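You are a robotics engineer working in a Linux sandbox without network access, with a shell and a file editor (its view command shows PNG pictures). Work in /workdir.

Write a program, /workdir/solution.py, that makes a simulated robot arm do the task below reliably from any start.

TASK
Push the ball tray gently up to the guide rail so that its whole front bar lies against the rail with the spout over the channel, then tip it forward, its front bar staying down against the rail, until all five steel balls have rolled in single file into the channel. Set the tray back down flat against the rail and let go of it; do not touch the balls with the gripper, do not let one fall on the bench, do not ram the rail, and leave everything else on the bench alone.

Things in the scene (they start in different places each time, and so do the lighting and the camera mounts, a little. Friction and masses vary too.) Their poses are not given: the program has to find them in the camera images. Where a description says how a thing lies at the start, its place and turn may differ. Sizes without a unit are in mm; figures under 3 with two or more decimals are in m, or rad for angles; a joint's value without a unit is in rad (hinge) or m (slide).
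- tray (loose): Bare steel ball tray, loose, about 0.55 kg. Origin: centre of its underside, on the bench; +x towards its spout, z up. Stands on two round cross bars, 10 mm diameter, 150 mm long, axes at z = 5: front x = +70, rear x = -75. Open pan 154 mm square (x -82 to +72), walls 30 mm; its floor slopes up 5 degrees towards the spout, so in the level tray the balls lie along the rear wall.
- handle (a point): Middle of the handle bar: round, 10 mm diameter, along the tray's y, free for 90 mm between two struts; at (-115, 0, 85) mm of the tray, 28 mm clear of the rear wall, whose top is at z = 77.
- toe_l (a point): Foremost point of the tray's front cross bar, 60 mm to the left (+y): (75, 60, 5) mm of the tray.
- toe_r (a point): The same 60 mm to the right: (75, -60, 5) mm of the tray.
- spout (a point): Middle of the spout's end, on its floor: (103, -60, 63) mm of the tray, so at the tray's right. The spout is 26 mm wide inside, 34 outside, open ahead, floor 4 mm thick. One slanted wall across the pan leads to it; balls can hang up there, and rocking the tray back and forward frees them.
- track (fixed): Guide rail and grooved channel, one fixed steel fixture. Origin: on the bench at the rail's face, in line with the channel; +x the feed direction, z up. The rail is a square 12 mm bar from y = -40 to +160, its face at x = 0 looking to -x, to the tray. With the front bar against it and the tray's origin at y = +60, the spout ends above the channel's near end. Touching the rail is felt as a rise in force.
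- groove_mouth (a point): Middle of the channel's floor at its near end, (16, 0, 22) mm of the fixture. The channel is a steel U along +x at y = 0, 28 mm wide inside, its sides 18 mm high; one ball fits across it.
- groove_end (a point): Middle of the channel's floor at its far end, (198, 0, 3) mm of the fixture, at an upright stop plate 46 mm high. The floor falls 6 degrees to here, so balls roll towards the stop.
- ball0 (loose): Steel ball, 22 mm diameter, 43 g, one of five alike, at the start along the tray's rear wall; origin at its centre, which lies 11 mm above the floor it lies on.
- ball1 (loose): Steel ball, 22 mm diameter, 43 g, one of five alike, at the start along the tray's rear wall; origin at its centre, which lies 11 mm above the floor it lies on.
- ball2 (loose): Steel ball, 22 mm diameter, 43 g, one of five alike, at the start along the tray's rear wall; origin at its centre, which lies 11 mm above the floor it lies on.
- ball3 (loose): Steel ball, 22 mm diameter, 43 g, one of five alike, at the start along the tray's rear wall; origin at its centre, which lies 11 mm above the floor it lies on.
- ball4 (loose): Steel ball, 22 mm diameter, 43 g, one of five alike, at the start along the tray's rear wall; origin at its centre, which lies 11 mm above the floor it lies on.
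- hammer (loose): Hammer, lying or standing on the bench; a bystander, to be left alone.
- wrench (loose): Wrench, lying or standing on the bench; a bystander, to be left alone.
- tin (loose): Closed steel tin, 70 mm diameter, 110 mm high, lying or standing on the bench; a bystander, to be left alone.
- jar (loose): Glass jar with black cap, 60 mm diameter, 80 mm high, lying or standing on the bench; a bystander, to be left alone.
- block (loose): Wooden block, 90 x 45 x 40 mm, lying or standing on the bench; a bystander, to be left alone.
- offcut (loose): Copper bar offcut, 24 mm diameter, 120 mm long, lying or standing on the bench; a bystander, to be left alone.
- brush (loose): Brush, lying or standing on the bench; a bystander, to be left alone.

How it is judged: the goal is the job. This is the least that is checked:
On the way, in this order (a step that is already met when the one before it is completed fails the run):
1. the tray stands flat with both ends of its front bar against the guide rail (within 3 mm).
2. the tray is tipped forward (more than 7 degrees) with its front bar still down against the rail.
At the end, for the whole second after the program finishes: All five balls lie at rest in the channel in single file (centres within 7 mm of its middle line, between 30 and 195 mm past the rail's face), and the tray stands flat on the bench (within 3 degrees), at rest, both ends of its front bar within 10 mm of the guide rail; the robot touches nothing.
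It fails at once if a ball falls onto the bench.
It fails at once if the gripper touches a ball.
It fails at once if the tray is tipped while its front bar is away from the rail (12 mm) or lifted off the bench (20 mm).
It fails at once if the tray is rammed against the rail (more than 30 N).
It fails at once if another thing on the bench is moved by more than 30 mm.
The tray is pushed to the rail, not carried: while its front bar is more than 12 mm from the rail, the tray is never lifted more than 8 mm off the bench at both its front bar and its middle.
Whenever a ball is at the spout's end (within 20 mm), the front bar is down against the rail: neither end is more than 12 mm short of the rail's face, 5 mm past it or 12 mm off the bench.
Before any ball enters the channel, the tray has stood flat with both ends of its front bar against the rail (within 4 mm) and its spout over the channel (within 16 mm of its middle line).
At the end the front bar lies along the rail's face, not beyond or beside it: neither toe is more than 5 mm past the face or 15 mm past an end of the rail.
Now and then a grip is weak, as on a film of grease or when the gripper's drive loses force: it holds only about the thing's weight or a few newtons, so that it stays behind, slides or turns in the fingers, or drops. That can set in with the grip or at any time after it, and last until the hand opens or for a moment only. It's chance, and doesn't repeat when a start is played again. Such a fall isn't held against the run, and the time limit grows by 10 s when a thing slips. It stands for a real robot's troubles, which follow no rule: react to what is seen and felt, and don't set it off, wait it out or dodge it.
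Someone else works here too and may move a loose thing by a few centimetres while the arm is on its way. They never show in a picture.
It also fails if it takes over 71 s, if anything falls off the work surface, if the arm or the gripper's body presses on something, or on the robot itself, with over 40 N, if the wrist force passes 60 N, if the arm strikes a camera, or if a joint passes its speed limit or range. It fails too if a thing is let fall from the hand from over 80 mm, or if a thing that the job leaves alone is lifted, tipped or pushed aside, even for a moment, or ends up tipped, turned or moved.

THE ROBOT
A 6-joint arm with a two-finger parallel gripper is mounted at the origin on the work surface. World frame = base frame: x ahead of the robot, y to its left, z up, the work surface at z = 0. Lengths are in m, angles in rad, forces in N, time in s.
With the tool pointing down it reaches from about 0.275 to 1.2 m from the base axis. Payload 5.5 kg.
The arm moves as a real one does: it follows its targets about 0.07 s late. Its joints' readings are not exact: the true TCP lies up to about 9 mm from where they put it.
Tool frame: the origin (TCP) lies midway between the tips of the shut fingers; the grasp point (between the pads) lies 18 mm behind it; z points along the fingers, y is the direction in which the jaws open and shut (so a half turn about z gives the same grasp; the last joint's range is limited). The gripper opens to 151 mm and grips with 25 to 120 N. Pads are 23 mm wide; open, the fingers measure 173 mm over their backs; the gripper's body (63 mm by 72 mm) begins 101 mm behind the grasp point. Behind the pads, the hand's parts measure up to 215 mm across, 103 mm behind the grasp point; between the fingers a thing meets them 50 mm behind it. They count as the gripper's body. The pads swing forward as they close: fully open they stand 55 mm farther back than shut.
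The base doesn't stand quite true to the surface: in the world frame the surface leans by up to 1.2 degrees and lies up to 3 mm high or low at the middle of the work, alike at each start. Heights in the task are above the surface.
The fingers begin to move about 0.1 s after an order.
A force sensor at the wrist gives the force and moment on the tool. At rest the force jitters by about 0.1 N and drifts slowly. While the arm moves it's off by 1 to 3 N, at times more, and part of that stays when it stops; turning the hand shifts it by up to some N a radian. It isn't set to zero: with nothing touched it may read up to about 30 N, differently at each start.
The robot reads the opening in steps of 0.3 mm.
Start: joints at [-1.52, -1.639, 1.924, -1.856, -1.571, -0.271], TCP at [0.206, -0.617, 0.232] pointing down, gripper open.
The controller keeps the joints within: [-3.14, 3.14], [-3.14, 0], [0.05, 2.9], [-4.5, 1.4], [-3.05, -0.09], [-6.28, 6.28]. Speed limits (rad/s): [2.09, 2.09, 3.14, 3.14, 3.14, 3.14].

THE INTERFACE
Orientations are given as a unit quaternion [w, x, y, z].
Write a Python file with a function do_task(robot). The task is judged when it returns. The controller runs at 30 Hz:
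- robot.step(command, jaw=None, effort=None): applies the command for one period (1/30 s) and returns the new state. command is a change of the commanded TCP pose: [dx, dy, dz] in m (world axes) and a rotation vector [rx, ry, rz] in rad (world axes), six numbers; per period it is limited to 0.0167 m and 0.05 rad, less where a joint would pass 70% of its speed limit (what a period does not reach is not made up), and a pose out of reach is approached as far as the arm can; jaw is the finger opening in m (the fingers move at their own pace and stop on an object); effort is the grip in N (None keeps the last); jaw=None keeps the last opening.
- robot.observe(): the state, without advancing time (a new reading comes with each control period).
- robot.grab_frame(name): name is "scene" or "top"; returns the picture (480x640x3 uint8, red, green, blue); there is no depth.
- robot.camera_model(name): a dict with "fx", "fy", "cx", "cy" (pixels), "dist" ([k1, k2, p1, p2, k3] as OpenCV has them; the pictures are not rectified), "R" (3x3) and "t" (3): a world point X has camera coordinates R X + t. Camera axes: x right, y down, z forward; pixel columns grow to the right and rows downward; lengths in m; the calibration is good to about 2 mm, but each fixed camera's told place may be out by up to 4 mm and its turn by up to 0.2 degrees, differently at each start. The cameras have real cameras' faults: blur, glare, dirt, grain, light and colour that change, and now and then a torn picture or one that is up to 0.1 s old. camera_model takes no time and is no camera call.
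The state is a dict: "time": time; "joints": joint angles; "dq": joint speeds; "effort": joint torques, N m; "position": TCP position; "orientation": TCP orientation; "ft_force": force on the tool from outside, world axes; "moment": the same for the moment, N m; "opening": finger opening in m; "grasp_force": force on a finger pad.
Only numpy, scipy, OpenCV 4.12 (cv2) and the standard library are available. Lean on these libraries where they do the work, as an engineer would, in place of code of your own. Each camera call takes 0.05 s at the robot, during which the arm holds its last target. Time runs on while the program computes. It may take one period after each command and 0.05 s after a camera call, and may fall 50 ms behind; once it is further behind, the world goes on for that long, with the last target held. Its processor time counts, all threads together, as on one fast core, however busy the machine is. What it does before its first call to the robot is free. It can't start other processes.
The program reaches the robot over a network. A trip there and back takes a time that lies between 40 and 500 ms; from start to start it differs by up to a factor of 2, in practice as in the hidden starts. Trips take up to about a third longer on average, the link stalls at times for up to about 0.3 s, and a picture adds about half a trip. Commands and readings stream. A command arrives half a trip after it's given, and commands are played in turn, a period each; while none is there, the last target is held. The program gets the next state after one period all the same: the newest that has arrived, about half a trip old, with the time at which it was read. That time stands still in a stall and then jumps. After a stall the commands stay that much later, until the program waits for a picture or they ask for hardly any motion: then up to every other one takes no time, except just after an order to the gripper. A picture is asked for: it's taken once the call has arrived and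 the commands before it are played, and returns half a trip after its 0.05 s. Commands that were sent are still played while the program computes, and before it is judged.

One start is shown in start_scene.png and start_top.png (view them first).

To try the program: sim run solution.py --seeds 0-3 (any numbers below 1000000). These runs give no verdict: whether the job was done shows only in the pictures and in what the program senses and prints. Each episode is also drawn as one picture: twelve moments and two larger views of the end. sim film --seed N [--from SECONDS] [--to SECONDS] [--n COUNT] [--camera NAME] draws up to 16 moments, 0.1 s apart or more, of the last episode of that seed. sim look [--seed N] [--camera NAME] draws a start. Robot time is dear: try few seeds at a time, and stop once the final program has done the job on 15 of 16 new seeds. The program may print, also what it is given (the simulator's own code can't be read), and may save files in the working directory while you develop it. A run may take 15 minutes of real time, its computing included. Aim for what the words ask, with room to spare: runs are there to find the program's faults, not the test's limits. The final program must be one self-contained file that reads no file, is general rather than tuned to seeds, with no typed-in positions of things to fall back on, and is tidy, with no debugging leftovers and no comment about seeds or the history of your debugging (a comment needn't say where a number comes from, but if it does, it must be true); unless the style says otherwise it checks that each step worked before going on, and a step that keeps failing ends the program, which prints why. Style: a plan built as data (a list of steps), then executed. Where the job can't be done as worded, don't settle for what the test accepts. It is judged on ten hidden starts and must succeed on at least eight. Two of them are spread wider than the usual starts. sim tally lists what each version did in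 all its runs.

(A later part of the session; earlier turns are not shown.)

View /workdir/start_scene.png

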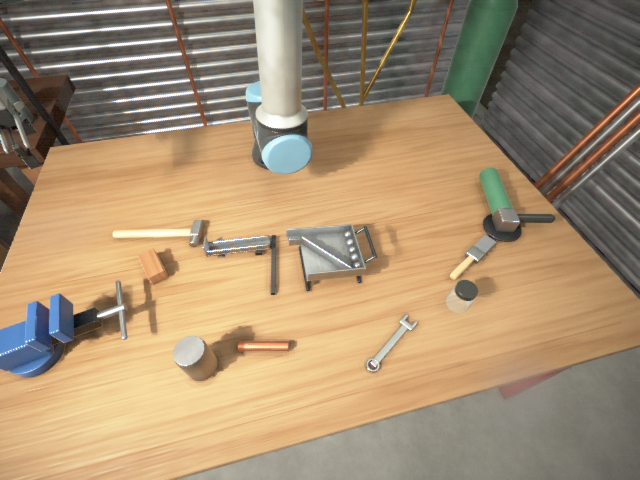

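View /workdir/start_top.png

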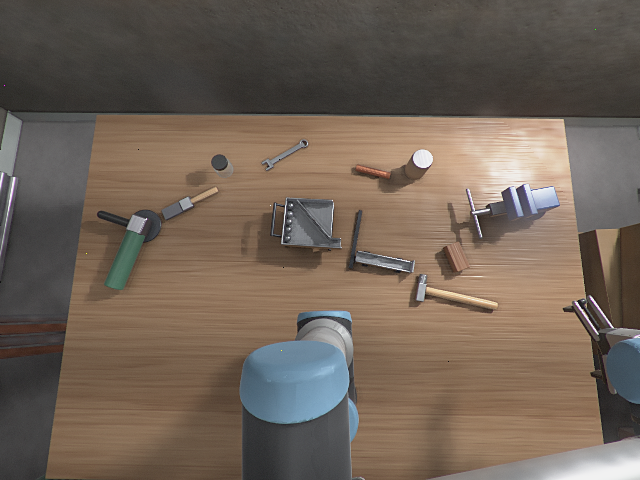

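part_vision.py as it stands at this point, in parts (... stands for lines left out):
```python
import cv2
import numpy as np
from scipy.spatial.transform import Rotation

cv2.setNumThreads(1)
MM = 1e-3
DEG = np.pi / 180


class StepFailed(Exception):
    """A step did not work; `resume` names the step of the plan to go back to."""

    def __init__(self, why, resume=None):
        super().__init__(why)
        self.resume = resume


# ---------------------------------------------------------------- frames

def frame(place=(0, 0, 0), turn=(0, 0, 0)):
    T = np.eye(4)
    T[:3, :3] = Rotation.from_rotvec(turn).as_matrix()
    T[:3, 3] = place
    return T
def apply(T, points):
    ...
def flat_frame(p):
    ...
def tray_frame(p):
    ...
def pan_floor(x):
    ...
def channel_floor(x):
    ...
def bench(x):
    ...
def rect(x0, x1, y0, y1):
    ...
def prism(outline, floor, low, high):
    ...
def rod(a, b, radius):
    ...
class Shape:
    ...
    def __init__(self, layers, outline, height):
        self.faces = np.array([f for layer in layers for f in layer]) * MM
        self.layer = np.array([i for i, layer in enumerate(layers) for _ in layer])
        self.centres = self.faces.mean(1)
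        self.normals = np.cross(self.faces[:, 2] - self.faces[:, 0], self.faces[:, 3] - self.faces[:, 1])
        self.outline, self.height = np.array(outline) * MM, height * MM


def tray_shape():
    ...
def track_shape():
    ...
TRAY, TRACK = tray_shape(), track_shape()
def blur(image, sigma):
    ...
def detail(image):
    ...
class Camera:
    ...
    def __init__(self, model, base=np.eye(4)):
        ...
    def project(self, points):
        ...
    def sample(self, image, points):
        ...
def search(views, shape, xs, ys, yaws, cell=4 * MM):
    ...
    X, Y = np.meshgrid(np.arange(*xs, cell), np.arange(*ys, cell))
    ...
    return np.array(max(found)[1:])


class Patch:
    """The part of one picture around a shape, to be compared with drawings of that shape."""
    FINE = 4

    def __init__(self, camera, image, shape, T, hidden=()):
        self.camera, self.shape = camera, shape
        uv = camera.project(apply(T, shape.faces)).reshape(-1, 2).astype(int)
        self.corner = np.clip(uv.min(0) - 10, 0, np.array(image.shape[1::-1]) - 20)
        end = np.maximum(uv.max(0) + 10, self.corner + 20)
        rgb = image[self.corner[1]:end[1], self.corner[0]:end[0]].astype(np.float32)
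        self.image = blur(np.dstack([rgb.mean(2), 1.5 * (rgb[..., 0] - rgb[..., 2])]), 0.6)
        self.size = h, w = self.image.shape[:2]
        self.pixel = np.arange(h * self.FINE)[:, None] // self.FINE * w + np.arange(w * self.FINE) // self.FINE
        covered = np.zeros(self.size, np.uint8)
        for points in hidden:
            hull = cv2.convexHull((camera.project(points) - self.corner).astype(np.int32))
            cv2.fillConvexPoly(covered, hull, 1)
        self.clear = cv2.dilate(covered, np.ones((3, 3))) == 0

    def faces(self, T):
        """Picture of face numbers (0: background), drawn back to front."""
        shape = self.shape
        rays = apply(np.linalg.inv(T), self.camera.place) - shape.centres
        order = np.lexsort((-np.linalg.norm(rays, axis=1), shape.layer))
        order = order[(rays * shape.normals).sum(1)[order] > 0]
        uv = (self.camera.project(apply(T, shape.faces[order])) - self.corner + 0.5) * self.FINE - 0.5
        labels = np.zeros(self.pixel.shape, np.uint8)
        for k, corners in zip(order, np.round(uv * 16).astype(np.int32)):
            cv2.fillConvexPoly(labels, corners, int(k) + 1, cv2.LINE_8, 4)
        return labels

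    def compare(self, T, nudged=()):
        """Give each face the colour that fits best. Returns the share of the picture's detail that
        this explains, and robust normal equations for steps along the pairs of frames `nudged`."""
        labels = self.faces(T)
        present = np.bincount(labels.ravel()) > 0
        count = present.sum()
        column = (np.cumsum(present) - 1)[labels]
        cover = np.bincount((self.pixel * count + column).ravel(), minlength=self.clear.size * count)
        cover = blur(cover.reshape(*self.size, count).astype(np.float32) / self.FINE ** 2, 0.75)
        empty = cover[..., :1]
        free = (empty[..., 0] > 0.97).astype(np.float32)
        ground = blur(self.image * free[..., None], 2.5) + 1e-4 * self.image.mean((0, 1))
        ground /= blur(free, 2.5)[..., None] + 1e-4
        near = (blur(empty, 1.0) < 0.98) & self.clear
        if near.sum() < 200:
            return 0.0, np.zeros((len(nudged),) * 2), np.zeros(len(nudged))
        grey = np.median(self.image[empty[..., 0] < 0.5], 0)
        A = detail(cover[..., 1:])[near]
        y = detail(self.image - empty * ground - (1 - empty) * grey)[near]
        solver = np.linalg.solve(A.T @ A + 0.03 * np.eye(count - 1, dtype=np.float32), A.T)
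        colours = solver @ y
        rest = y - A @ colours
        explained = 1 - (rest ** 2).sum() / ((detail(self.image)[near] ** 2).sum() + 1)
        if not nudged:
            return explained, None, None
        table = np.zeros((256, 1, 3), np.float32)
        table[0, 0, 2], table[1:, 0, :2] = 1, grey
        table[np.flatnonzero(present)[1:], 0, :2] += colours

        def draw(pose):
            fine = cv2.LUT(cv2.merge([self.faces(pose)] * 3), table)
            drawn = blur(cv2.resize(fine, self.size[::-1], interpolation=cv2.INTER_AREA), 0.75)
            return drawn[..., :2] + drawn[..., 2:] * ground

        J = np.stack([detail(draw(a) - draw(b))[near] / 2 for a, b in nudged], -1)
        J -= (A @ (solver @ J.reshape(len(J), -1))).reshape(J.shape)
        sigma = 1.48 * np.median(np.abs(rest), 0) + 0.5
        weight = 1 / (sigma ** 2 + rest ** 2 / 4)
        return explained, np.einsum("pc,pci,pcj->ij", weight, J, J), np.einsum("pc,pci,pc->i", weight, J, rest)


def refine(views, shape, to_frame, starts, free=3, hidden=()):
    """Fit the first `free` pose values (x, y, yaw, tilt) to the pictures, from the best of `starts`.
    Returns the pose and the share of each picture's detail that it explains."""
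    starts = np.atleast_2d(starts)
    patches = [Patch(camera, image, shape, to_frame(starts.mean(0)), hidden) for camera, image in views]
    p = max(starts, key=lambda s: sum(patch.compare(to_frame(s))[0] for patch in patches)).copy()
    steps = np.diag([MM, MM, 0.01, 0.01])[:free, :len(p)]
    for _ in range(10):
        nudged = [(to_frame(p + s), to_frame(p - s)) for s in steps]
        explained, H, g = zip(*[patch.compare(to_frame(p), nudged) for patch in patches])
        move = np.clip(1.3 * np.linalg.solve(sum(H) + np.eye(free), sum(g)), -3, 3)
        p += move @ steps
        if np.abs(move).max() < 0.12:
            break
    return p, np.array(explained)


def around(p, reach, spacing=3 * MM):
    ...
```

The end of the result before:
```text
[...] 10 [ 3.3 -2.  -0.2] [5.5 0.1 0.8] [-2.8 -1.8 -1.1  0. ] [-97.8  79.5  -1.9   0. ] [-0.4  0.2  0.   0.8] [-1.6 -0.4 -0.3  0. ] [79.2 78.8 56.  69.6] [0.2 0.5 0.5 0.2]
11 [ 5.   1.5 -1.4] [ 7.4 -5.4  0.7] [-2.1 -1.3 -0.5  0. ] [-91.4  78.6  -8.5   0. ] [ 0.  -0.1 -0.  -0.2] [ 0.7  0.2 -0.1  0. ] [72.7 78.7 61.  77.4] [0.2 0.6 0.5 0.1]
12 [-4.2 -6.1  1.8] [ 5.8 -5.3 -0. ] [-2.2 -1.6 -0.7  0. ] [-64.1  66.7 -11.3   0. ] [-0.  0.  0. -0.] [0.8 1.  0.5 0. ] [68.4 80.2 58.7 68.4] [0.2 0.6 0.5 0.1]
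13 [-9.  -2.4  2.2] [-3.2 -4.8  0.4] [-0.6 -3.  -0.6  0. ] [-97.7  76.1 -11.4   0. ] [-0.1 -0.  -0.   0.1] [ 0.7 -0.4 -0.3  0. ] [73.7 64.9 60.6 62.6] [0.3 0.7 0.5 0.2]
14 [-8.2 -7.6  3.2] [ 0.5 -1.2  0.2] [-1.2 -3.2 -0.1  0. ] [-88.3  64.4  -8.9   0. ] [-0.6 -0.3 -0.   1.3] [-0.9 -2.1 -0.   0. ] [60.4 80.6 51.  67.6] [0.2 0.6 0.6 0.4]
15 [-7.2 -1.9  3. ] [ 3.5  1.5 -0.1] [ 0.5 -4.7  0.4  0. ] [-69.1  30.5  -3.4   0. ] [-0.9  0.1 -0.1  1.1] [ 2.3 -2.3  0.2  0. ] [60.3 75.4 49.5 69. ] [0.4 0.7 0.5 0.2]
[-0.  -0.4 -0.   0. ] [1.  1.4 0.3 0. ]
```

```bash
cd /workdir; mkdir -p logs; cat > part_arm.py <<'E'


# ---------------------------------------------------------------- arm

class Arm:
    """Moves the grasp point (between the pads); poses and forces are in the frame `base`."""
    PERIOD = 1 / 30
    GRASP_POINT = frame((0, 0, -18 * MM))

    def __init__(self, robot, base):
        self.robot, self.base = robot, base
        self.state = robot.observe()
        self.target = self.pose()

    def pose(self):
        w, x, y, z = self.state["orientation"]
        tcp = frame(self.state["position"], Rotation.from_quat([x, y, z, w]).as_rotvec())
        return np.linalg.inv(self.base) @ tcp @ self.GRASP_POINT

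    def force(self):
        return self.base[:3, :3].T @ self.state["ft_force"]

    def lag(self):
        """How far the last reading is behind the target."""
        return np.linalg.norm(self.target[:3, 3] - self.pose()[:3, 3])

    def step(self, target=None, jaw=None, effort=None):
        target = self.target if target is None else target
        old, new = (self.base @ T @ np.linalg.inv(self.GRASP_POINT) for T in (self.target, target))
        turn = Rotation.from_matrix(new[:3, :3] @ old[:3, :3].T).as_rotvec()
        self.state = self.robot.step(np.r_[new[:3, 3] - old[:3, 3], turn], jaw=jaw, effort=effort)
        self.target = target

    def wait(self, seconds):
        """Hold still; returns the mean force meanwhile."""
        forces = []
        for _ in range(max(1, round(seconds / self.PERIOD))):
            self.step()
            forces.append(self.force())
        return np.mean(forces, 0)

    def ramp(self, seconds):
        """Shares of a smooth move, one for each period; the peak rate is 1.57 times the mean."""
        count = max(4, int(seconds / self.PERIOD))
        return (1 - np.cos(np.pi * np.arange(1, count + 1) / count)) / 2

    def move(self, goal, speed, turn_speed=0.6, watch=None):
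        start = self.target
        shift = goal[:3, 3] - start[:3, 3]
        turn = Rotation.from_matrix(goal[:3, :3] @ start[:3, :3].T).as_rotvec()
        for share in self.ramp(max(np.linalg.norm(shift) / speed, np.linalg.norm(turn) / turn_speed)):
            target = frame(turn=share * turn) @ start
            target[:3, 3] = start[:3, 3] + share * shift
            self.step(target)
            if watch:
                watch()

    def settle(self, watch=None):
        """Wait until the readings show the arm at rest at its target."""
        for _ in range(45):
            self.step()
            if watch:
                watch()
            if self.lag() < 0.4 * MM and np.abs(self.state["dq"]).max() < 0.01:
                return
E
cat > devwrap.py <<'E'


_do = do_task
def do_task(robot):
    import pickle, os, traceback
    L = {'steps': [], 'frames': [], 'models': {n: robot.camera_model(n) for n in ('scene', 'top')}}
    class W:
        def step(s, c, jaw=None, effort=None):
            st = robot.step(c, jaw=jaw, effort=effort); L['steps'].append((np.array(c), jaw, st)); return st
        def observe(s): return robot.observe()
        def camera_model(s, n): return robot.camera_model(n)
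        def grab_frame(s, n):
            im = robot.grab_frame(n); L['frames'].append((n, robot.observe(), im)); return im
    try:
        _do(W())
    except Exception:
        print(traceback.format_exc())
    L['extra'] = globals().get('EXTRA')
    key = int(abs(L['models']['top']['t'][0]) * 1e7) % 100000
    name = 'logs/%s_%05d.pkl' % (TAG, key)
    pickle.dump(L, open(name, 'wb')); print('log', name)
E
cat > exp1.py <<'E'

TAG='e1'
LEAN=35*DEG
HANDLE=frame(np.array([-115,0,85])*MM)@frame(turn=(0,-LEAN,0))@np.array([[0,1,0,0],[1,0,0,0],[0,0,-1,0],[0,0,0,1.]])
def do_task(robot):
    np.set_printoptions(precision=1,suppress=True); u=np.array([1e3,1e3,57.3,57.3])
    N=('scene','top')
    V=[(Camera(robot.camera_model(n)),robot.grab_frame(n)) for n in N]
    a=search(V,TRACK,(.25,1),(-.6,.6),np.arange(0,360,5)*DEG)
    pt,qt=refine(V[1:],TRACK,flat_frame,around(a,6*MM))
    ps,qs=refine(V[:1],TRACK,flat_frame,around(pt,9*MM))
    C=[Camera(c.model,flat_frame(p)) for (c,i),p in zip(V,(ps,pt))]
    W=[(c,v[1]) for c,v in zip(C,V)]
    b=search(W,TRAY,(-.45,.1),(-.25,.35),np.arange(-48,49,3)*DEG)
    b=np.r_[apply(flat_frame(b),np.array([.075,0,0]))[:2],b[2],0]
    p,q=refine(W,TRAY,tray_frame,around(b,3*MM))
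    arm=Arm(robot,flat_frame((ps+pt)/2)); arm.wait(.1)
    global EXTRA; EXTRA=dict(base=arm.base,ps=ps,pt=pt)
    def look(p,tag,free=3):
        W=[(c,robot.grab_frame(n)) for c,n in zip(C,N)]
        r,q=refine(W,TRAY,tray_frame,p,free); arm.wait(.1); print(tag,'%.1f'%arm.state['time'],p*u,r*u,q*100,arm.force(),arm.state['opening'],arm.state['grasp_force']); return r
    arm.step(jaw=.05,effort=40)
    g=tray_frame(p)@HANDLE
    h=g@frame((0,0,-.06))
    arm.move(frame((0,0,.09))@h,.28); arm.move(h,.15); arm.settle(); print('lag',arm.lag())
    p=look(p,'hover'); g=tray_frame(p)@HANDLE
    arm.move(g,.05); arm.settle(); p=look(p,'down'); f0=arm.force()
    arm.step(jaw=0,effort=40); arm.wait(1.5); p=look(p,'grip')
    hold=np.linalg.inv(tray_frame(p))@arm.target
    p[3]=.7*DEG; arm.move(tray_frame(p)@hold,.01); arm.settle(); p=look(p,'lift')
    hold=np.linalg.inv(tray_frame(p))@arm.target
    p=np.array([-.012,.06,0,.7*DEG]); arm.move(tray_frame(p)@hold,.04,.15); arm.settle(); p=look(p,'stage')
    hold=np.linalg.inv(tray_frame(p))@arm.target
    p=np.array([-.004,.06,0,.7*DEG]); arm.move(tray_frame(p)@hold,.01,.05); arm.settle()
    for i in range(18):
        p[0]+=.0005; arm.move(tray_frame(p)@hold,.01); f=arm.wait(.3); f=arm.wait(.1)-f0; print(p*u,f,'%.2f'%(arm.lag()*1e3))
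        if f[0]<-12: break
    p[0]-=.0005; arm.move(tray_frame(p)@hold,.01); arm.settle()
    r=look(p,'seated')
    hold=np.linalg.inv(tray_frame([0,.06,0,p[3]]))@arm.target; p[0]=0
    for t in(4,7,10,13,16,8,.7,0):
        t0=p[3]
        for s in arm.ramp(1.): p[3]=t0+s*(t*DEG-t0); arm.step(tray_frame(p)@hold)
        arm.settle(); print(arm.force()-f0); look(p,'tilt',4)
    arm.step(jaw=.05); arm.wait(1); arm.move(arm.target@frame((0,0,-.08)),.08); arm.settle(); look(p,'end')
E
cat part_vision.py part_arm.py exp1.py devwrap.py > dev.py; sim run dev.py --seeds 0
```

```text
seed 0: ran (48.79 s, 2.11 s of it while the program computed)
  peaks (forces smoothed over 0.04 s; joint_speed as a share of its limit): {'wrist_N': 13.46, 'joint_speed': 0.55}
  printed:
    lag 0.00036525322320236524
    hover 6.3 [-55.6  95.6   5.    0. ] [-55.6  95.5   5.    0. ] [61.6 61.7] [-15.3   0.1 -31. ] 0.049896 0.0
    down 8.5 [-55.6  95.5   5.    0. ] [-55.6  95.6   5.1   0. ] [54.9 53.3] [-15.7   0.3 -30.9] 0.049896 0.0
    grip 10.8 [-55.6  95.6   5.1   0. ] [-54.1  95.2   4.9   0. ] [56.3 58.4] [-15.5   0.3 -32.3] 0.00594 42.34399773180485
    lift 12.1 [-54.1  95.2   4.9   0.7] [-54.   95.    4.9   0.7] [58.  58.9] [-15.1   0.4 -35.1] 0.00594 42.006679102778435
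    stage 14.2 [-12.   60.    0.    0.7] [-12.2  59.4  -0.1   0.7] [55.8 61.3] [-16.5   0.3 -34.2] 0.00594 42.06051651388407
    [-3.5 60.   0.   0.7] [-0.9 -0.1 -3.2] 0.42
    [-3.  60.   0.   0.7] [-0.7 -0.1 -3.3] 0.43
    [-2.5 60.   0.   0.7] [-1.   0.1 -3.3] 0.41
    [-2.  60.   0.   0.7] [-0.9 -0.  -3. ] 0.42
    [-1.5 60.   0.   0.7] [-0.9  0.1 -3.2] 0.42
    [-1.  60.   0.   0.7] [-1.3  0.1 -3.1] 0.42
    [-0.5 60.   0.   0.7] [-1.5  0.1 -3.1] 0.43
    [ 0.  60.   0.   0.7] [-1.5  0.1 -3.3] 0.42
    [ 0.5 60.   0.   0.7] [-4.3 -1.  -1.9] 0.46
    [ 1.  60.   0.   0.7] [-8.8 -2.3 -0.1] 0.66
    [ 1.5 60.   0.   0.7] [-13.3  -3.5   1.8] 0.95
    seated 24.8 [ 1.  60.   0.   0.7] [ 0.1 59.  -0.3  0.7] [59.  56.1] [-25.3  -2.2 -30.6] 0.00594 43.09869792312384
    [-4.7 -0.9 -1.2]
    tilt 26.9 [ 0. 60.  0.  4.] [-0.3 59.  -0.4  4.5] [54.4 45.1] [-20.2  -0.6 -32.2] 0.00594 42.47531287372112
    [-1.8 -0.5 -2.5]
    tilt 29.2 [ 0. 60.  0.  7.] [-0.2 59.1 -0.2  7.8] [56.6 42.6] [-17.    0.  -32.9] 0.00594 42.147445008158684
    [-1.4 -0.4 -1.1]
    tilt 31.4 [ 0. 60.  0. 10.] [ 0.4 59.1 -0.3 10. ] [62.1 41.5] [-18.    0.1 -31.6] 0.00594 42.47975751757622
    [-0.   0.1 -2.1]
    tilt 33.4 [ 0. 60.  0. 13.] [ 0.2 59.3 -0.2 13.2] [66.  37.9] [-15.7   0.4 -32.7] 0.00594 42.11681116372347
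    [-0.2 -0.2 -1.8]
    tilt 35.5 [ 0. 60.  0. 16.] [ 0.3 59.1 -0.1 16. ] [58.2 34.4] [-15.9   0.2 -32.7] 0.00594 42.063628770411015
    [-5.1 -1.5  1.3]
    tilt 37.6 [ 0. 60.  0.  8.] [ 0.2 59.2 -0.3  8. ] [67.2 49.8] [-20.8  -1.1 -29.7] 0.00594 42.843055576086044
    [-12.2  -2.2   3.4]
    tilt 40.9 [ 0.  60.   0.   0.7] [-0.  59.6 -0.2  0.8] [67.7 61.8] [-27.9  -2.2 -27.6] 0.00594 43.787984400987625
    [-12.8  -2.1   3.4]
    tilt 44.2 [ 0. 60.  0.  0.] [-0.5 59.6 -0.2  0.4] [69.4 66.2] [-28.4  -1.9 -27.4] 0.00594 43.913099840283394
    end 47.3 [ 0. 60.  0.  0.] [-0.2 59.7 -0.2  0. ] [68.6 70.9] [-15.6   0.1 -31. ] 0.049896 0.0
    log logs/e1_72039.pkl
seed 0 drawn, picture: /workdir/pics/film_17_0.png
1 run
```

View /workdir/pics/film_17_0.png

```bash
cd /workdir; cat > show.py <<'E'
import sys,pickle
from part_vision import *
L=pickle.load(open(sys.argv[1],'rb')); base=L['extra']['base']
T=[]
for n,s,im in L['frames'][int(sys.argv[2]):]:
    c=Camera(L['models'][n],base); u,v=c.project(np.array([-.02,.03,.03])).astype(int)
    t=cv2.resize(cv2.getRectSubPix(im,(190,110),(float(u),float(v)))[...,::-1],None,fx=2.5,fy=2.5,interpolation=cv2.INTER_CUBIC)
    cv2.putText(t,'%.1f'%s['time'],(5,15),0,.5,(255,255,255)); T.append(t)
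T=T[:24]
while len(T)%4: T.append(T[0]*0)
cv2.imwrite('z.png',np.vstack([np.hstack(T[i:i+4]) for i in range(0,len(T),4)]))
E
python3 show.py logs/e1_72039.pkl 4
```

View /workdir/z.png

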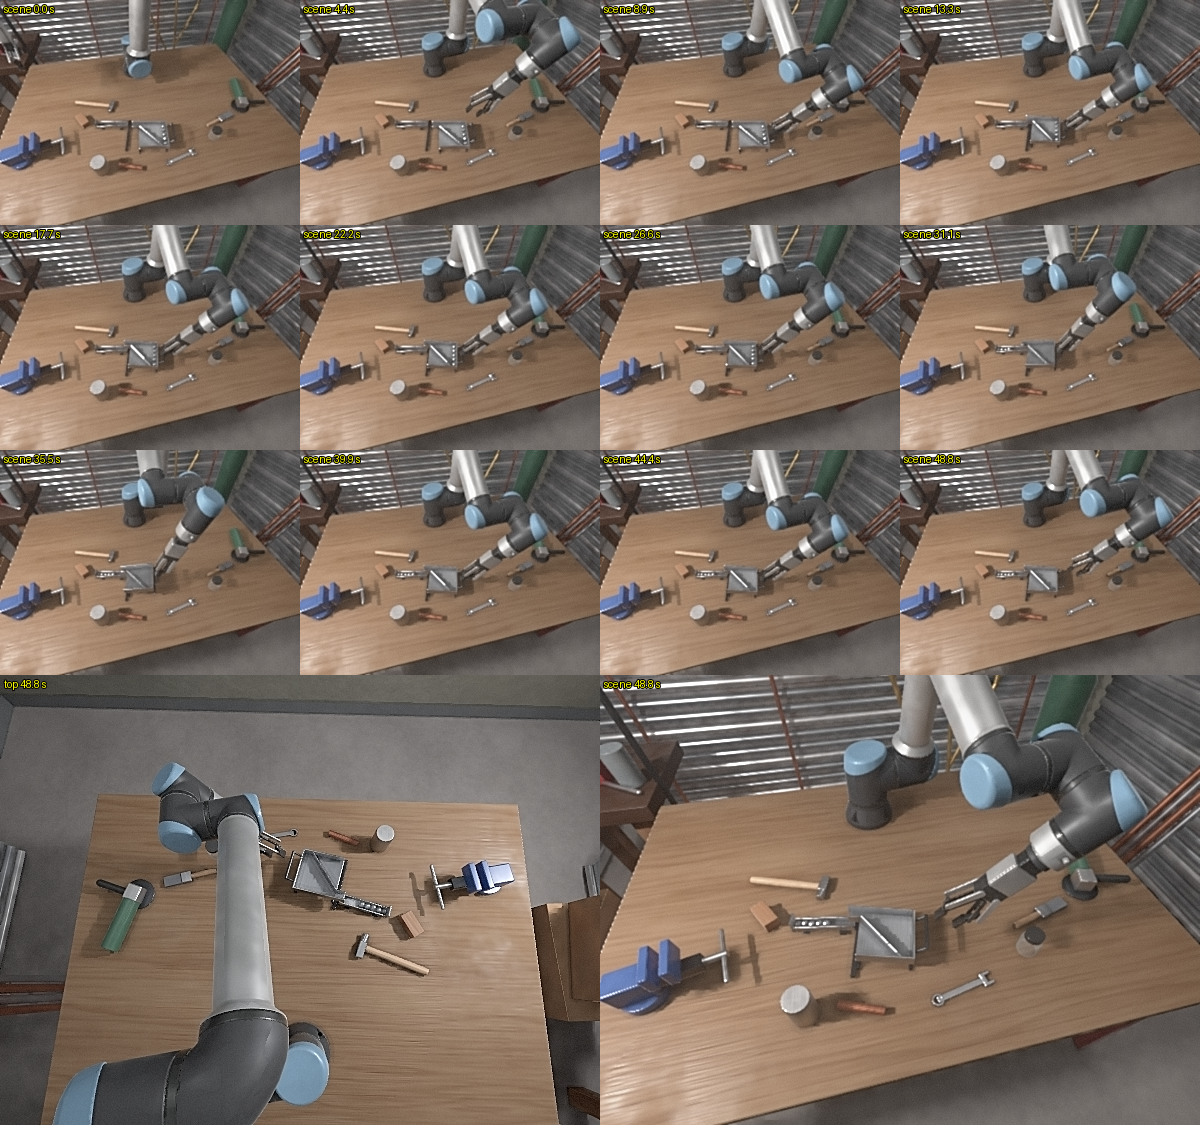

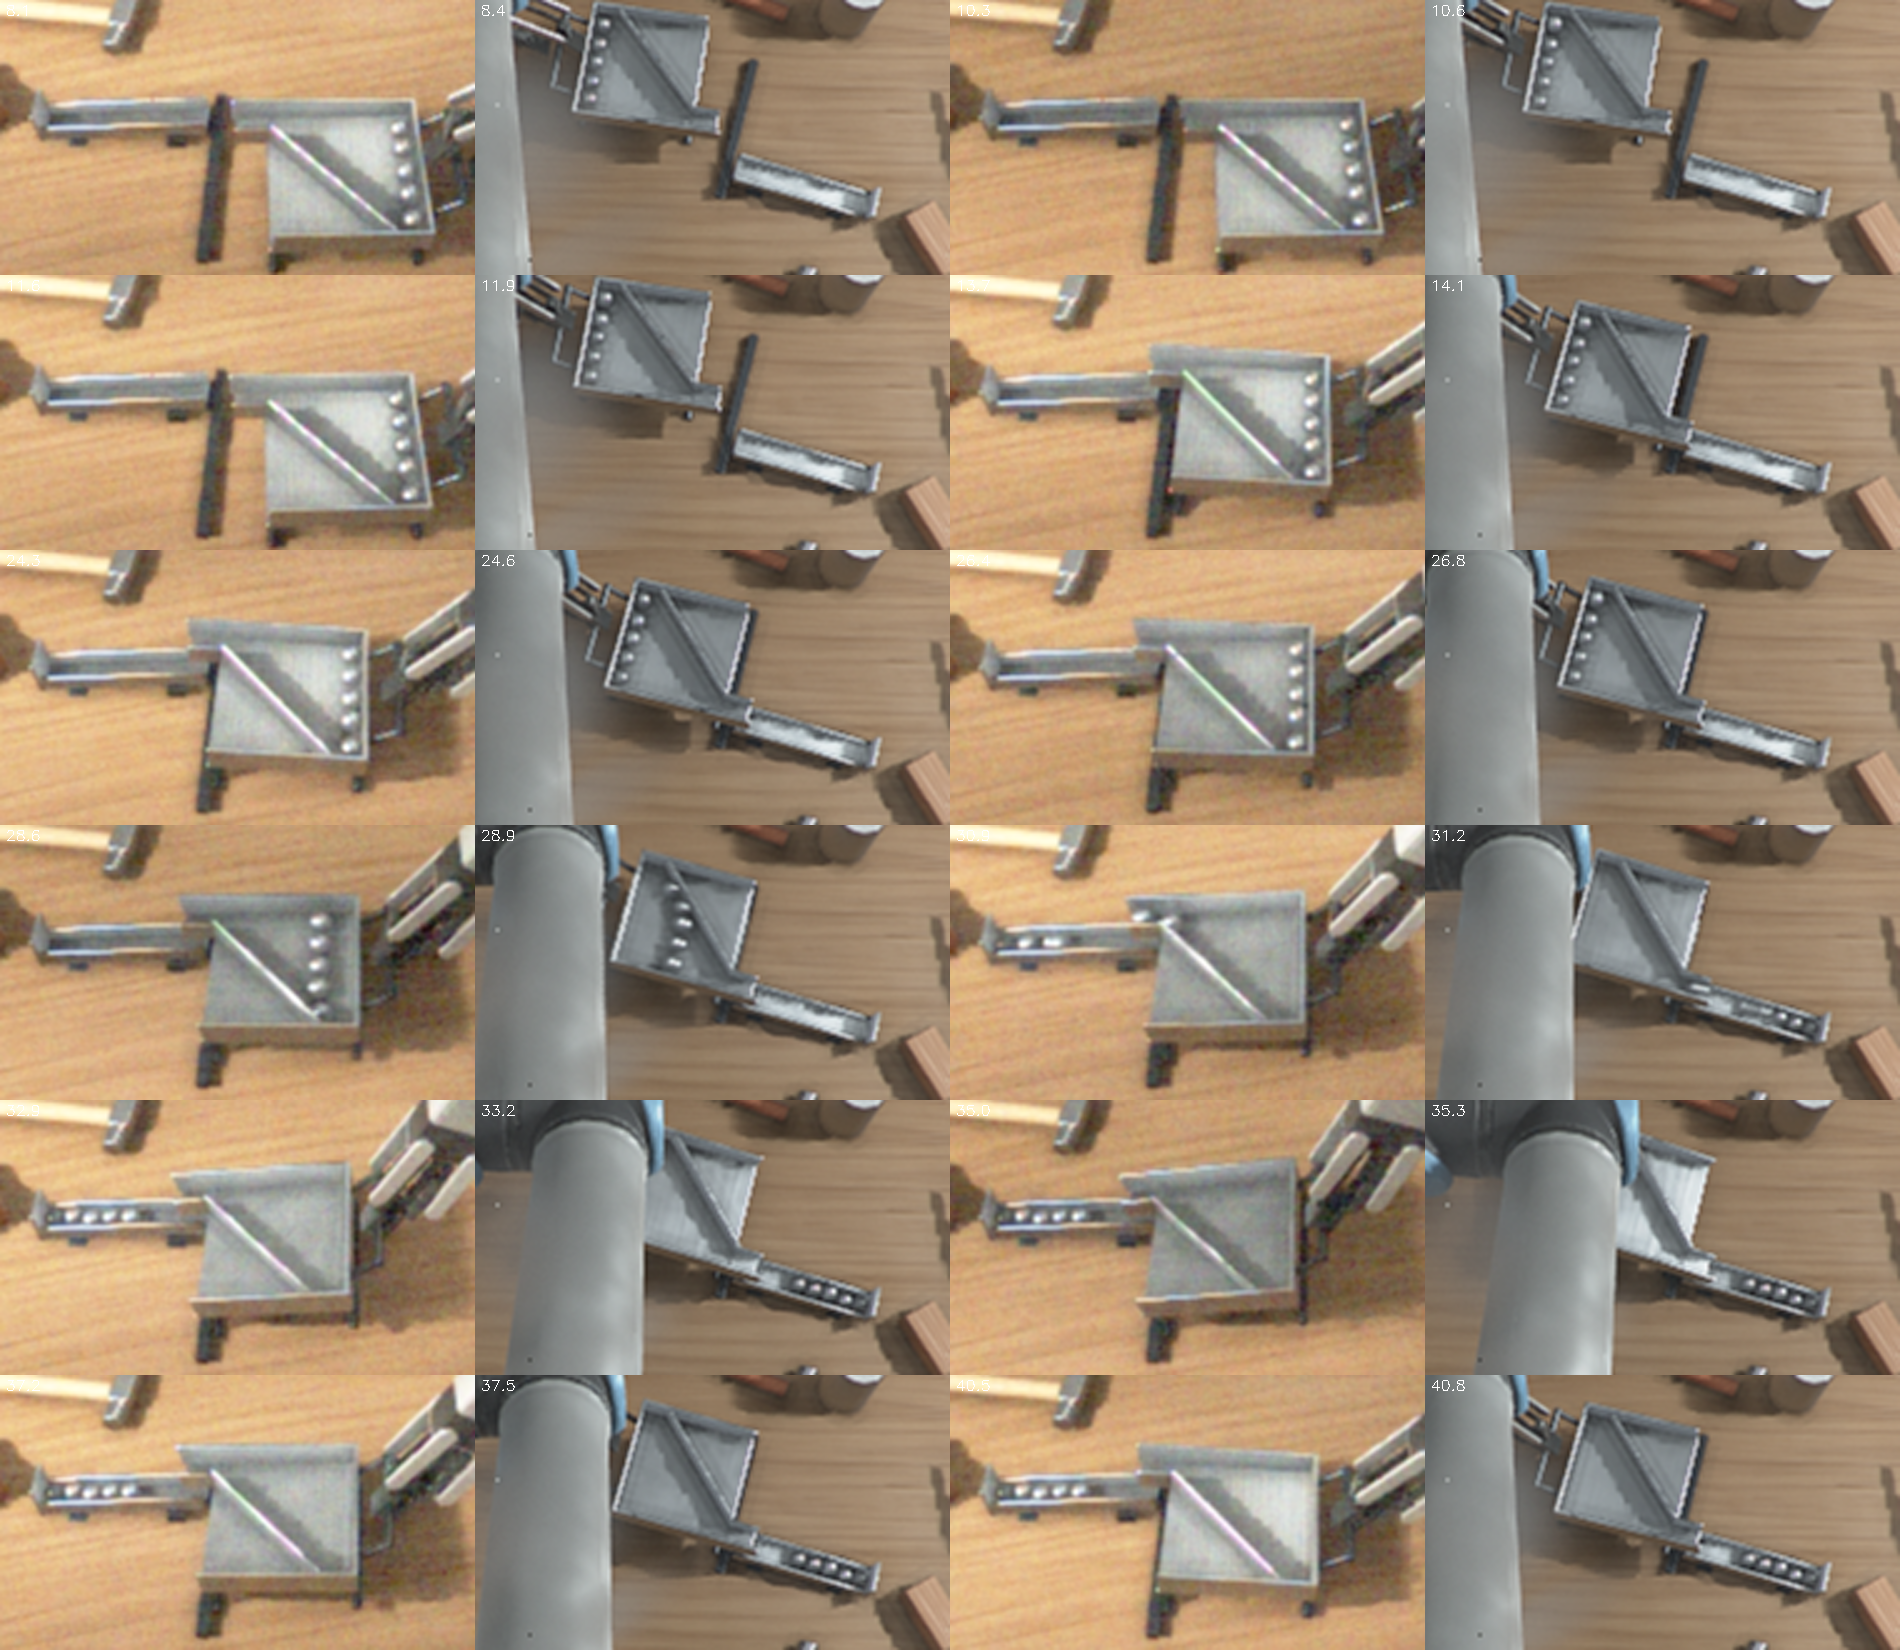

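```bash
cd /workdir; python3 - <<'E'
s=open('part_vision.py').read()
i=s.index("class StepFailed"); j=s.index("# ---------------------------------------------------------------- frames")
s=s[:i].rstrip()+"\n\n\n"+s[j:]
s=s.replace("import cv2\n",'''"""Push the ball tray to the guide rail, pour its five balls into the channel and set it down.

The fixture is found in each camera first. From then on everything is in the fixture's frame,
which cancels most of the cameras' placement errors. The tray is held by its handle and is always
moved about its front bar, which stays on the bench. PLAN, at the end, lists the steps.
"""
from collections import Counter, namedtuple

import cv2
''',1)
s=s.replace("shape, T, hidden=()):","shape, frames):")
s=s.replace("uv = camera.project(apply(T, shape.faces)).reshape(-1, 2).astype(int)","uv = camera.project(np.array([apply(T, shape.outline3) for T in frames])).reshape(-1, 2).astype(int)")
i=s.index("        covered = np.zeros"); j=s.index("    def faces(")
s=s[:i]+"\n"+s[j:]
s=s.replace("self.clear.size * count","self.image[..., 0].size * count").replace("(blur(empty, 1.0) < 0.98) & self.clear","blur(empty, 1.0) < 0.98")
s=s.replace("free=3, hidden=()","free=3").replace("to_frame(starts.mean(0)), hidden)","map(to_frame, starts))")
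s=s.replace("shape.outline3","shape.corners").replace("        self.centres = self.faces.mean(1)\n","        self.corners = np.unique(self.faces.reshape(-1, 3), axis=0)\n        self.centres = self.faces.mean(1)\n")
s+='''

def row_is_full(camera, empty, image):
    """Evidence (0 to 1) of five balls: they queue up from the stop, so the third, fourth and fifth
    places must all have changed from the picture of the empty channel, and in the same way."""
    X, Y = np.meshgrid(np.arange(60.0, 180), np.arange(-9.0, 10))
    points = np.dstack([X, Y, channel_floor(X) + 15]) * MM
    before, after = (camera.sample(blur(p.astype(np.float32).mean(2), 0.6), points) for p in (empty, image))
    change = after / after.mean() - before / before.mean()
    change -= cv2.blur(change, (22, 1))
    third, fourth, fifth = (change[:, x - 71:x - 49] for x in (143, 121, 99))

    def alike(a, b):
        return 2 * (a * b).sum() / ((a * a).sum() + (b * b).sum() + a.size * 0.03 ** 2)

    return min(alike(third, fourth), alike(fourth, fifth))
'''
open('part_vision.py','w').write(s)
s=open('part_arm.py').read()
s=s[:s.index("    def lag(")]+s[s.index("    def step("):s.index("    def settle(")].rstrip()+"\n"
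open('part_arm.py','w').write(s)
E
cat > part_job.py <<'E'


# ---------------------------------------------------------------- the job

CAMERAS = ("scene", "top")
BENCH_AREA = (0.25, 1.0), (-0.6, 0.6)      # searched for the fixture, in the world frame
FEED_AREA = (-0.45, 0.1), (-0.25, 0.35)    # searched for the tray, in the fixture's frame
SPOUT_Y = 60 * MM           # tray's y that puts the spout over the channel
SLIDE_TILT = 0.7 * DEG      # keeps the rear bar from being pressed into an uneven bench
JAW_OPEN, GRIP = 54 * MM, 40
STIFFNESS = 9 / MM          # N/m of arm, grip and tray against the rail
RAIL_FORCE, FORCE_LIMIT = 3.5, 22
MIN_EXPLAINED = 0.35        # share of a picture's detail that a good fit explains

# The hand leans 35 degrees back from the handle, so its fingers stay clear of wall and balls.
HANDLE = (frame(np.array([-115, 0, 85]) * MM, (0, -35 * DEG, 0))
          @ frame(turn=np.pi * np.array([1, 1, 0]) / np.sqrt(2)))
STAND_OFF = frame((0, 0, -65 * MM))
LIFT_WAY = np.array([80, 0, 185]) / np.hypot(80, 185)   # how the handle moves as tipping begins


class StepFailed(Exception):
    pass


class GripLost(StepFailed):
    pass


def show(p):
    return "gap %.1f mm, sideways %.1f mm, yaw %.1f deg, tilt %.1f deg" % (
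        -p[0] / MM, (p[1] - SPOUT_Y) / MM, p[2] / DEG, p[3] / DEG)


def differs(a, b, length, angle):
    return np.linalg.norm((a - b)[:2]) > length or abs(a[2] - b[2]) > angle


def seated(p, gap, sideways):
    """Are both ends of the front bar at the rail, with the spout over the channel?"""
    return abs(p[0]) + 60 * MM * abs(p[2]) < gap and abs(p[1] - SPOUT_Y) < sideways


class Job:
    """What is known so far, and the steps that PLAN is made of."""

    def __init__(self, robot):
        self.robot = robot
        self.arm = self.cameras = self.empty_views = None
        self.tray = None            # (x, y, yaw, tilt) in the fixture's frame
        self.grasp = HANDLE         # where to close the jaws, in the tray's frame
        self.hold = None            # the hand in the tray's frame, while it holds the handle
        self.held_opening = None
        self.free_force = None      # wrist reading with nothing touched
        self.sliding_force = None   # wrist reading along x with the tray held clear of the rail
        self.poured = False
        self.pours = 0

    # ---- seeing

    def look(self):
        self.arm.wait(0.2)
        views = [(camera, self.robot.grab_frame(name)) for camera, name in zip(self.cameras, CAMERAS)]
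        self.arm.wait(0.1)
        return views

    def fit_tray(self, views, starts, free=3):
        p, explained = refine(views, TRAY, tray_frame, starts, free)
        if explained.max() < MIN_EXPLAINED:
            raise StepFailed("the tray is not recognised in the pictures")
        return p

    def find_tray(self, views):
        """Pose of the tray standing flat, wherever it is."""
        x, y, yaw = search(views, TRAY, *FEED_AREA, np.arange(-48, 49, 3) * DEG)
        rough = np.r_[apply(flat_frame((x, y, yaw)), np.array([75 * MM, 0, 0]))[:2], yaw, 0]
        known = [] if self.tray is None else [self.tray * [1, 1, 1, 0]]
        return self.fit_tray(views, around(rough, 4 * MM, 4 * MM) + known)

    def see_held_tray(self, views, free=3):
        """Pose of the tray in the hand; it must be about where the hand has taken it."""
        try:
            p = self.fit_tray(views, self.tray, free)
        except StepFailed:
            raise GripLost("the tray is not where the hand took it") from None
        if differs(p, self.tray, 6 * MM, 3 * DEG) or abs(p[3] - self.tray[3]) > 3.5 * DEG:
            raise GripLost("the tray has slipped: " + show(p))
        return p

    def channel_full(self, views):
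        return max(row_is_full(camera, empty, image)
                   for (camera, image), (_, empty) in zip(views, self.empty_views)) > 0.5

    # ---- moving the tray

    def take_hold(self, p):
        self.tray = np.array(p)
        self.hold = np.linalg.inv(tray_frame(p)) @ self.arm.target

    def load(self):
        return self.arm.force() - self.free_force

    def rail_force(self):
        return self.sliding_force - self.arm.force()[0]

    def put_tray(self, p):
        """One period of moving the held tray, with an eye on grip and force."""
        self.tray = np.array(p)
        self.arm.step(tray_frame(p) @ self.hold)
        if abs(self.arm.state["opening"] - self.held_opening) > 3 * MM:
            raise GripLost("the handle has slipped in the fingers")
        if np.linalg.norm(self.load()) > FORCE_LIMIT:
            raise GripLost("the tray is blocked")

    def slide(self, goal, speed):
        start, way = self.tray, np.array(goal) - self.tray
        for share in self.arm.ramp(max(np.linalg.norm(way[:2]), 0.2 * np.abs(way[2:]).max()) / speed):
            self.put_tray(start + share * way)

    def tilt_at_rail(self, tilt):
        """One period of tilting about the front bar, which is kept lightly against the rail."""
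        creep = (RAIL_FORCE - max(self.rail_force(), 0)) / STIFFNESS * Arm.PERIOD
        self.put_tray([min(self.tray[0] + creep, 3 * MM), *self.tray[1:3], tilt])

    def swing(self, tilt, seconds, pause=0.0):
        start = self.tray[3]
        for share in [*self.arm.ramp(seconds), *[1] * round(pause / Arm.PERIOD)]:
            self.tilt_at_rail(start + share * (tilt - start))

    def land(self):
        """Lower the handle until the bench is felt to take the rear bar."""
        hanging = self.arm.force() @ LIFT_WAY
        while self.tray[3] > -0.5 * DEG and self.arm.force() @ LIFT_WAY < hanging + 2.5:
            self.tilt_at_rail(self.tray[3] - 0.8 * DEG * Arm.PERIOD)
        self.take_hold(self.tray * [1, 1, 1, 0])

    # ---- steps

    def survey(self):
        models = [self.robot.camera_model(name) for name in CAMERAS]
        first, second = ([(Camera(m), self.robot.grab_frame(name)) for m, name in zip(models, CAMERAS)]
                         for _ in range(2))
        track = search(first, TRACK, *BENCH_AREA, np.arange(0, 360, 5) * DEG)
        places = [None, None]
        for k, reach in ((1, 6 * MM), (0, 9 * MM)):
            track, explained = refine([first[k]], TRACK, flat_frame, around(track, reach))
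            again, _ = refine([second[k]], TRACK, flat_frame, track)
            if explained[0] < MIN_EXPLAINED or differs(track, again, 2 * MM, 0.7 * DEG):
                raise StepFailed("no steady view of the fixture from the %s camera" % CAMERAS[k])
            places[k] = (track + again) / 2
        self.cameras = [Camera(m, flat_frame(place)) for m, place in zip(models, places)]
        self.empty_views = [(camera, image) for camera, (_, image) in zip(self.cameras, second)]
        self.tray = self.find_tray(self.empty_views)
        if differs(*(refine([view], TRAY, tray_frame, self.tray)[0] for view in self.empty_views), 7 * MM, 2 * DEG):
            raise StepFailed("the cameras disagree on where the tray stands")
        self.arm = Arm(self.robot, flat_frame(np.mean(places, 0)))
        return show(self.tray)

    def above_handle(self):
        return tray_frame(self.tray) @ self.grasp @ STAND_OFF

    def travel(self, height):
        self.arm.step(jaw=JAW_OPEN, effort=GRIP)
        goal = self.above_handle()
        goal[2, 3] = height
        self.arm.move(goal, 0.28)
        self.arm.wait(0.6)
        miss = np.linalg.norm(self.arm.pose()[:3, 3] - goal[:3, 3])
        if miss > 20 * MM:
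            self.arm.target = self.arm.pose()
            raise StepFailed("the hand stopped %.0f mm short" % (miss / MM))

    def aim(self):
        self.arm.move(self.above_handle(), 0.12)
        expected, self.tray = self.tray, self.find_tray(self.look())
        self.arm.target = self.arm.pose()
        if differs(expected, self.tray, 8 * MM, 4 * DEG):
            raise StepFailed("the tray has moved: " + show(self.tray))
        self.arm.move(self.above_handle(), 0.04)
        self.free_force = self.arm.wait(0.1)

    def grip(self):
        def watch():
            if np.linalg.norm(self.load()) > 9:
                raise GripLost("the open fingers met something")

        self.arm.move(tray_frame(self.tray) @ self.grasp, 0.045, watch=watch)
        if differs(self.fit_tray(self.look(), self.tray), self.tray, 4 * MM, 2 * DEG):
            raise GripLost("the tray has moved under the hand")
        self.free_force = self.arm.wait(0.1)
        self.arm.step(jaw=0, effort=GRIP)
        for _ in range(25):
            self.arm.wait(0.1)
            if self.arm.state["grasp_force"] > GRIP / 2:
                break
        views = self.look()
        self.held_opening = self.arm.state["opening"]
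        if not 2.5 * MM < self.held_opening < 14 * MM or self.arm.state["grasp_force"] < GRIP / 2:
            raise GripLost("no firm grip on the handle")
        self.take_hold(self.fit_tray(views, [self.tray + [x * MM, 0, 0, 0] for x in range(-12, 13, 3)]))
        # The jaws have centred the bar, which shows the arm's error. A later grip allows for it,
        # and errs backwards so that closing never shoves the tray into the rail.
        self.grasp = HANDLE.copy()
        self.grasp[0, 3] = self.hold[0, 3] - 1.5 * MM
        self.grasp[2, 3] = self.hold[2, 3]

    def line_up(self, gap):
        self.slide([*self.tray[:3], SLIDE_TILT], 0.008)
        x = -np.clip(-self.tray[0], 6 * MM, gap)
        self.slide([x, SPOUT_Y, 0, SLIDE_TILT], 0.035)
        self.take_hold(self.see_held_tray(self.look()))
        if differs(self.tray, np.array([x, SPOUT_Y, 0]), 3 * MM, 1.2 * DEG):
            raise StepFailed("not yet in line: " + show(self.tray))
        return show(self.tray)

    def push_to_rail(self, speed):
        self.slide([-3.5 * MM, SPOUT_Y, 0, SLIDE_TILT], 0.015)
        self.arm.wait(0.35)
        self.sliding_force = self.arm.wait(0.15)[0]
        pressing = 0
        while pressing < RAIL_FORCE:
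            if self.tray[0] > 5 * MM:
                raise GripLost("the rail was not felt")
            self.put_tray(self.tray + [speed * Arm.PERIOD, 0, 0, 0])
            if self.rail_force() > RAIL_FORCE + 1:
                self.arm.wait(0.3)
                pressing = self.sliding_force - self.arm.wait(0.1)[0]
        self.slide(self.tray - [(pressing - RAIL_FORCE) / STIFFNESS, 0, 0, 0], 0.004)
        self.arm.wait(0.3)
        self.land()
        seen = self.see_held_tray(self.look())
        self.take_hold([0, *seen[1:]])
        if not seated(seen, 2.8 * MM, 3 * MM):
            raise StepFailed("not seated at the rail: " + show(seen))
        return "%s, touched with %.1f N" % (show(seen), pressing)

    def pour(self, tilt, pause):
        if self.poured:
            return "already done"
        self.swing(tilt + min(self.pours, 2) * 1.5 * DEG, 2.8, pause)
        self.pours += 1
        views = self.look()
        self.poured = self.channel_full(views)
        seen = self.see_held_tray(views, free=4)
        self.poured = self.poured or self.channel_full(self.look())
        if not self.poured:
            raise StepFailed("not all balls are in the channel")
        return show(seen)

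    def rock_back(self):
        self.swing(2 * DEG, 1.5, pause=0.5)

    def set_down(self):
        self.swing(SLIDE_TILT, 0.4 + self.tray[3] / (6 * DEG), pause=0.3)
        self.land()

    def let_go(self):
        self.arm.step(jaw=JAW_OPEN)
        self.hold = None
        for _ in range(20):
            self.arm.wait(0.1)
            if self.arm.state["opening"] > 0.7 * JAW_OPEN:
                break
        else:
            raise StepFailed("the fingers do not open")
        self.arm.move(self.arm.target @ STAND_OFF, 0.08)

    def give_up_grip(self):
        """Ease off, put the tray down if it still hangs in the fingers, and back away."""
        if self.hold is not None:
            eased = self.tray - [1.5 * MM, 0, 0, 0]
            self.arm.move(tray_frame(eased) @ self.hold, 0.01)
            for share in self.arm.ramp(0.3 + eased[3] / (8 * DEG)):
                if self.arm.state["opening"] < self.held_opening - 3 * MM or self.load() @ LIFT_WAY > 8:
                    break
                self.arm.step(tray_frame(eased * [1, 1, 1, 1 - share]) @ self.hold)
        self.let_go()
        self.tray = self.find_tray(self.look())

    def inspect(self):
        views = self.look()
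        self.tray = self.find_tray(views)
        self.poured = self.channel_full(views) or self.channel_full(self.look())
        if not self.poured:
            raise StepFailed("not all balls are in the channel")
        if not seated(self.tray, 5 * MM, 15 * MM):
            raise StepFailed("the tray is off the rail: " + show(self.tray))
        return show(self.tray)


# A step that fails is followed by `remedy`, if any, and the plan goes on from `back_to`.
# After a lost grip it is always Job.give_up_grip and "aim".
Step = namedtuple("Step", "name action settings back_to remedy tries", defaults=(None, 4))

PLAN = [
    Step("survey", Job.survey, {}, "survey"),
    Step("travel", Job.travel, {"height": 0.23}, "travel"),
    Step("aim", Job.aim, {}, "aim"),
    Step("grip", Job.grip, {}, "aim", Job.give_up_grip),
    Step("line up", Job.line_up, {"gap": 18 * MM}, "line up"),
    Step("push to rail", Job.push_to_rail, {"speed": 2 * MM}, "line up"),
    Step("pour", Job.pour, {"tilt": 12 * DEG, "pause": 1.8}, "pour", Job.rock_back, tries=6),
    Step("set down", Job.set_down, {}, "set down"),
    Step("let go", Job.let_go, {}, "let go"),
    Step("inspect", Job.inspect, {}, "aim", tries=2),
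]


def do_task(robot):
    job, failures = Job(robot), Counter()
    names = [step.name for step in PLAN]
    index, remedy = 0, None
    while index < len(PLAN):
        step = PLAN[index]
        try:
            if remedy:
                remedy(job)
            note = step.action(job, **step.settings)
            print("%5.1f s  %s: %s" % (robot.observe()["time"], step.name, note or "ok"))
            index, remedy = index + 1, None
        except StepFailed as failure:
            print("%5.1f s  %s failed: %s" % (robot.observe()["time"], step.name, failure))
            failures[step.name] += 1
            if failures[step.name] >= step.tries:
                print("Giving up: '%s' keeps failing (%s)." % (step.name, failure))
                if job.hold is not None:
                    job.give_up_grip()
                return
            lost = isinstance(failure, GripLost)
            index = names.index("aim" if lost else step.back_to)
            remedy = Job.give_up_grip if lost else step.remedy
    print("Done: five balls in the channel, tray flat against the rail.")
E
cat > build.sh <<'E'
cat part_vision.py part_arm.py part_job.py > solution.py
(cat solution.py; echo "
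TAG='$1'
_J=Job
class Job(_J):
    def __init__(s,r):
        _J.__init__(s,r); global JOB; JOB=s
"; sed "s/globals().get('EXTRA')/dict(base=JOB.arm.base,views=[c.view for c in JOB.cameras])/" devwrap.py) > dev.py
E
sh build.sh a; sim run dev.py --seeds 1-4
```

```text
seed 1: ran (16.55 s, 2.16 s of it while the program computed)
  peaks (forces smoothed over 0.04 s; joint_speed as a share of its limit): {'wrist_N': 8.55, 'joint_speed': 0.55}
  printed:
      2.7 s  survey: gap 63.5 mm, sideways 5.7 mm, yaw -5.1 deg, tilt 0.0 deg
      6.5 s  travel: ok
      8.5 s  aim: ok
     12.7 s  grip: ok
    Traceback (most recent call last):
      File "/workdir/dev.py", line 683, in do_task
        _do(W())
        ~~~^^^^^
      File "/workdir/dev.py", line 647, in do_task
        note = step.action(job, **step.settings)
      File "/workdir/dev.py", line 541, in line_up
        if differs(self.tray, np.array([x, SPOUT_Y, 0]), 3 * MM, 1.2 * DEG):
           ~~~~~~~^^^^^^^^^^^^^^^^^^^^^^^^^^^^^^^^^^^^^^^^^^^^^^^^^^^^^^^^^
      File "/workdir/dev.py", line 365, in differs
        return np.linalg.norm((a - b)[:2]) > length or abs(a[2] - b[2]) > angle
                               ~~^~~
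    ValueError: operands could not be broadcast together with shapes (4,) (3,) 
    
    log logs/a_83207.pkl
seed 2: ran (17.4 s, 1.96 s of it while the program computed)
  peaks (forces smoothed over 0.04 s; joint_speed as a share of its limit): {'wrist_N': 8.76, 'joint_speed': 0.69}
  printed:
      2.0 s  survey: gap 97.5 mm, sideways -20.5 mm, yaw -2.7 deg, tilt 0.0 deg
      6.4 s  travel: ok
      8.3 s  aim: ok
     12.5 s  grip: ok
    Traceback (most recent call last):
      File "/workdir/dev.py", line 683, in do_task
        _do(W())
        ~~~^^^^^
      File "/workdir/dev.py", line 647, in do_task
        note = step.action(job, **step.settings)
      File "/workdir/dev.py", line 541, in line_up
        if differs(self.tray, np.array([x, SPOUT_Y, 0]), 3 * MM, 1.2 * DEG):
           ~~~~~~~^^^^^^^^^^^^^^^^^^^^^^^^^^^^^^^^^^^^^^^^^^^^^^^^^^^^^^^^^
      File "/workdir/dev.py", line 365, in differs
        return np.linalg.norm((a - b)[:2]) > length or abs(a[2] - b[2]) > angle
                               ~~^~~
    ValueError: operands could not be broadcast together with shapes (4,) (3,) 
    
    log logs/a_66642.pkl
seed 3: ran (18.77 s, 2.1 s of it while the program computed)
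  peaks (forces smoothed over 0.04 s; joint_speed as a share of its limit): {'wrist_N': 3.98, 'joint_speed': 0.59}
  printed:
      2.9 s  survey: gap 95.1 mm, sideways -15.3 mm, yaw -7.9 deg, tilt 0.0 deg
      6.9 s  travel: ok
      9.1 s  aim: ok
     13.7 s  grip: ok
    Traceback (most recent call last):
      File "/workdir/dev.py", line 683, in do_task
        _do(W())
        ~~~^^^^^
      File "/workdir/dev.py", line 647, in do_task
        note = step.action(job, **step.settings)
      File "/workdir/dev.py", line 541, in line_up
        if differs(self.tray, np.array([x, SPOUT_Y, 0]), 3 * MM, 1.2 * DEG):
           ~~~~~~~^^^^^^^^^^^^^^^^^^^^^^^^^^^^^^^^^^^^^^^^^^^^^^^^^^^^^^^^^
      File "/workdir/dev.py", line 365, in differs
        return np.linalg.norm((a - b)[:2]) > length or abs(a[2] - b[2]) > angle
                               ~~^~~
    ValueError: operands could not be broadcast together with shapes (4,) (3,) 
    
    log logs/a_82684.pkl
seed 4: ran (18.29 s, 2.02 s of it while the program computed)
  peaks (forces smoothed over 0.04 s; joint_speed as a share of its limit): {'wrist_N': 7.68, 'joint_speed': 0.6}
  printed:
      3.0 s  survey: gap 67.8 mm, sideways -17.8 mm, yaw -7.6 deg, tilt 0.0 deg
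      7.3 s  travel: ok
      9.4 s  aim: ok
     13.9 s  grip: ok
    Traceback (most recent call last):
      File "/workdir/dev.py", line 683, in do_task
        _do(W())
        ~~~^^^^^
      File "/workdir/dev.py", line 647, in do_task
        note = step.action(job, **step.settings)
      File "/workdir/dev.py", line 541, in line_up
        if differs(self.tray, np.array([x, SPOUT_Y, 0]), 3 * MM, 1.2 * DEG):
           ~~~~~~~^^^^^^^^^^^^^^^^^^^^^^^^^^^^^^^^^^^^^^^^^^^^^^^^^^^^^^^^^
      File "/workdir/dev.py", line 365, in differs
        return np.linalg.norm((a - b)[:2]) > length or abs(a[2] - b[2]) > angle
                               ~~^~~
    ValueError: operands could not be broadcast together with shapes (4,) (3,) 
    
    log logs/a_45759.pkl
seed 1 drawn, picture: /workdir/pics/film_21_1.png
seed 2 drawn, picture: /workdir/pics/film_21_2.png
seed 3 drawn, picture: /workdir/pics/film_21_3.png
seed 4 drawn, picture: /workdir/pics/film_21_4.png
4 run
```

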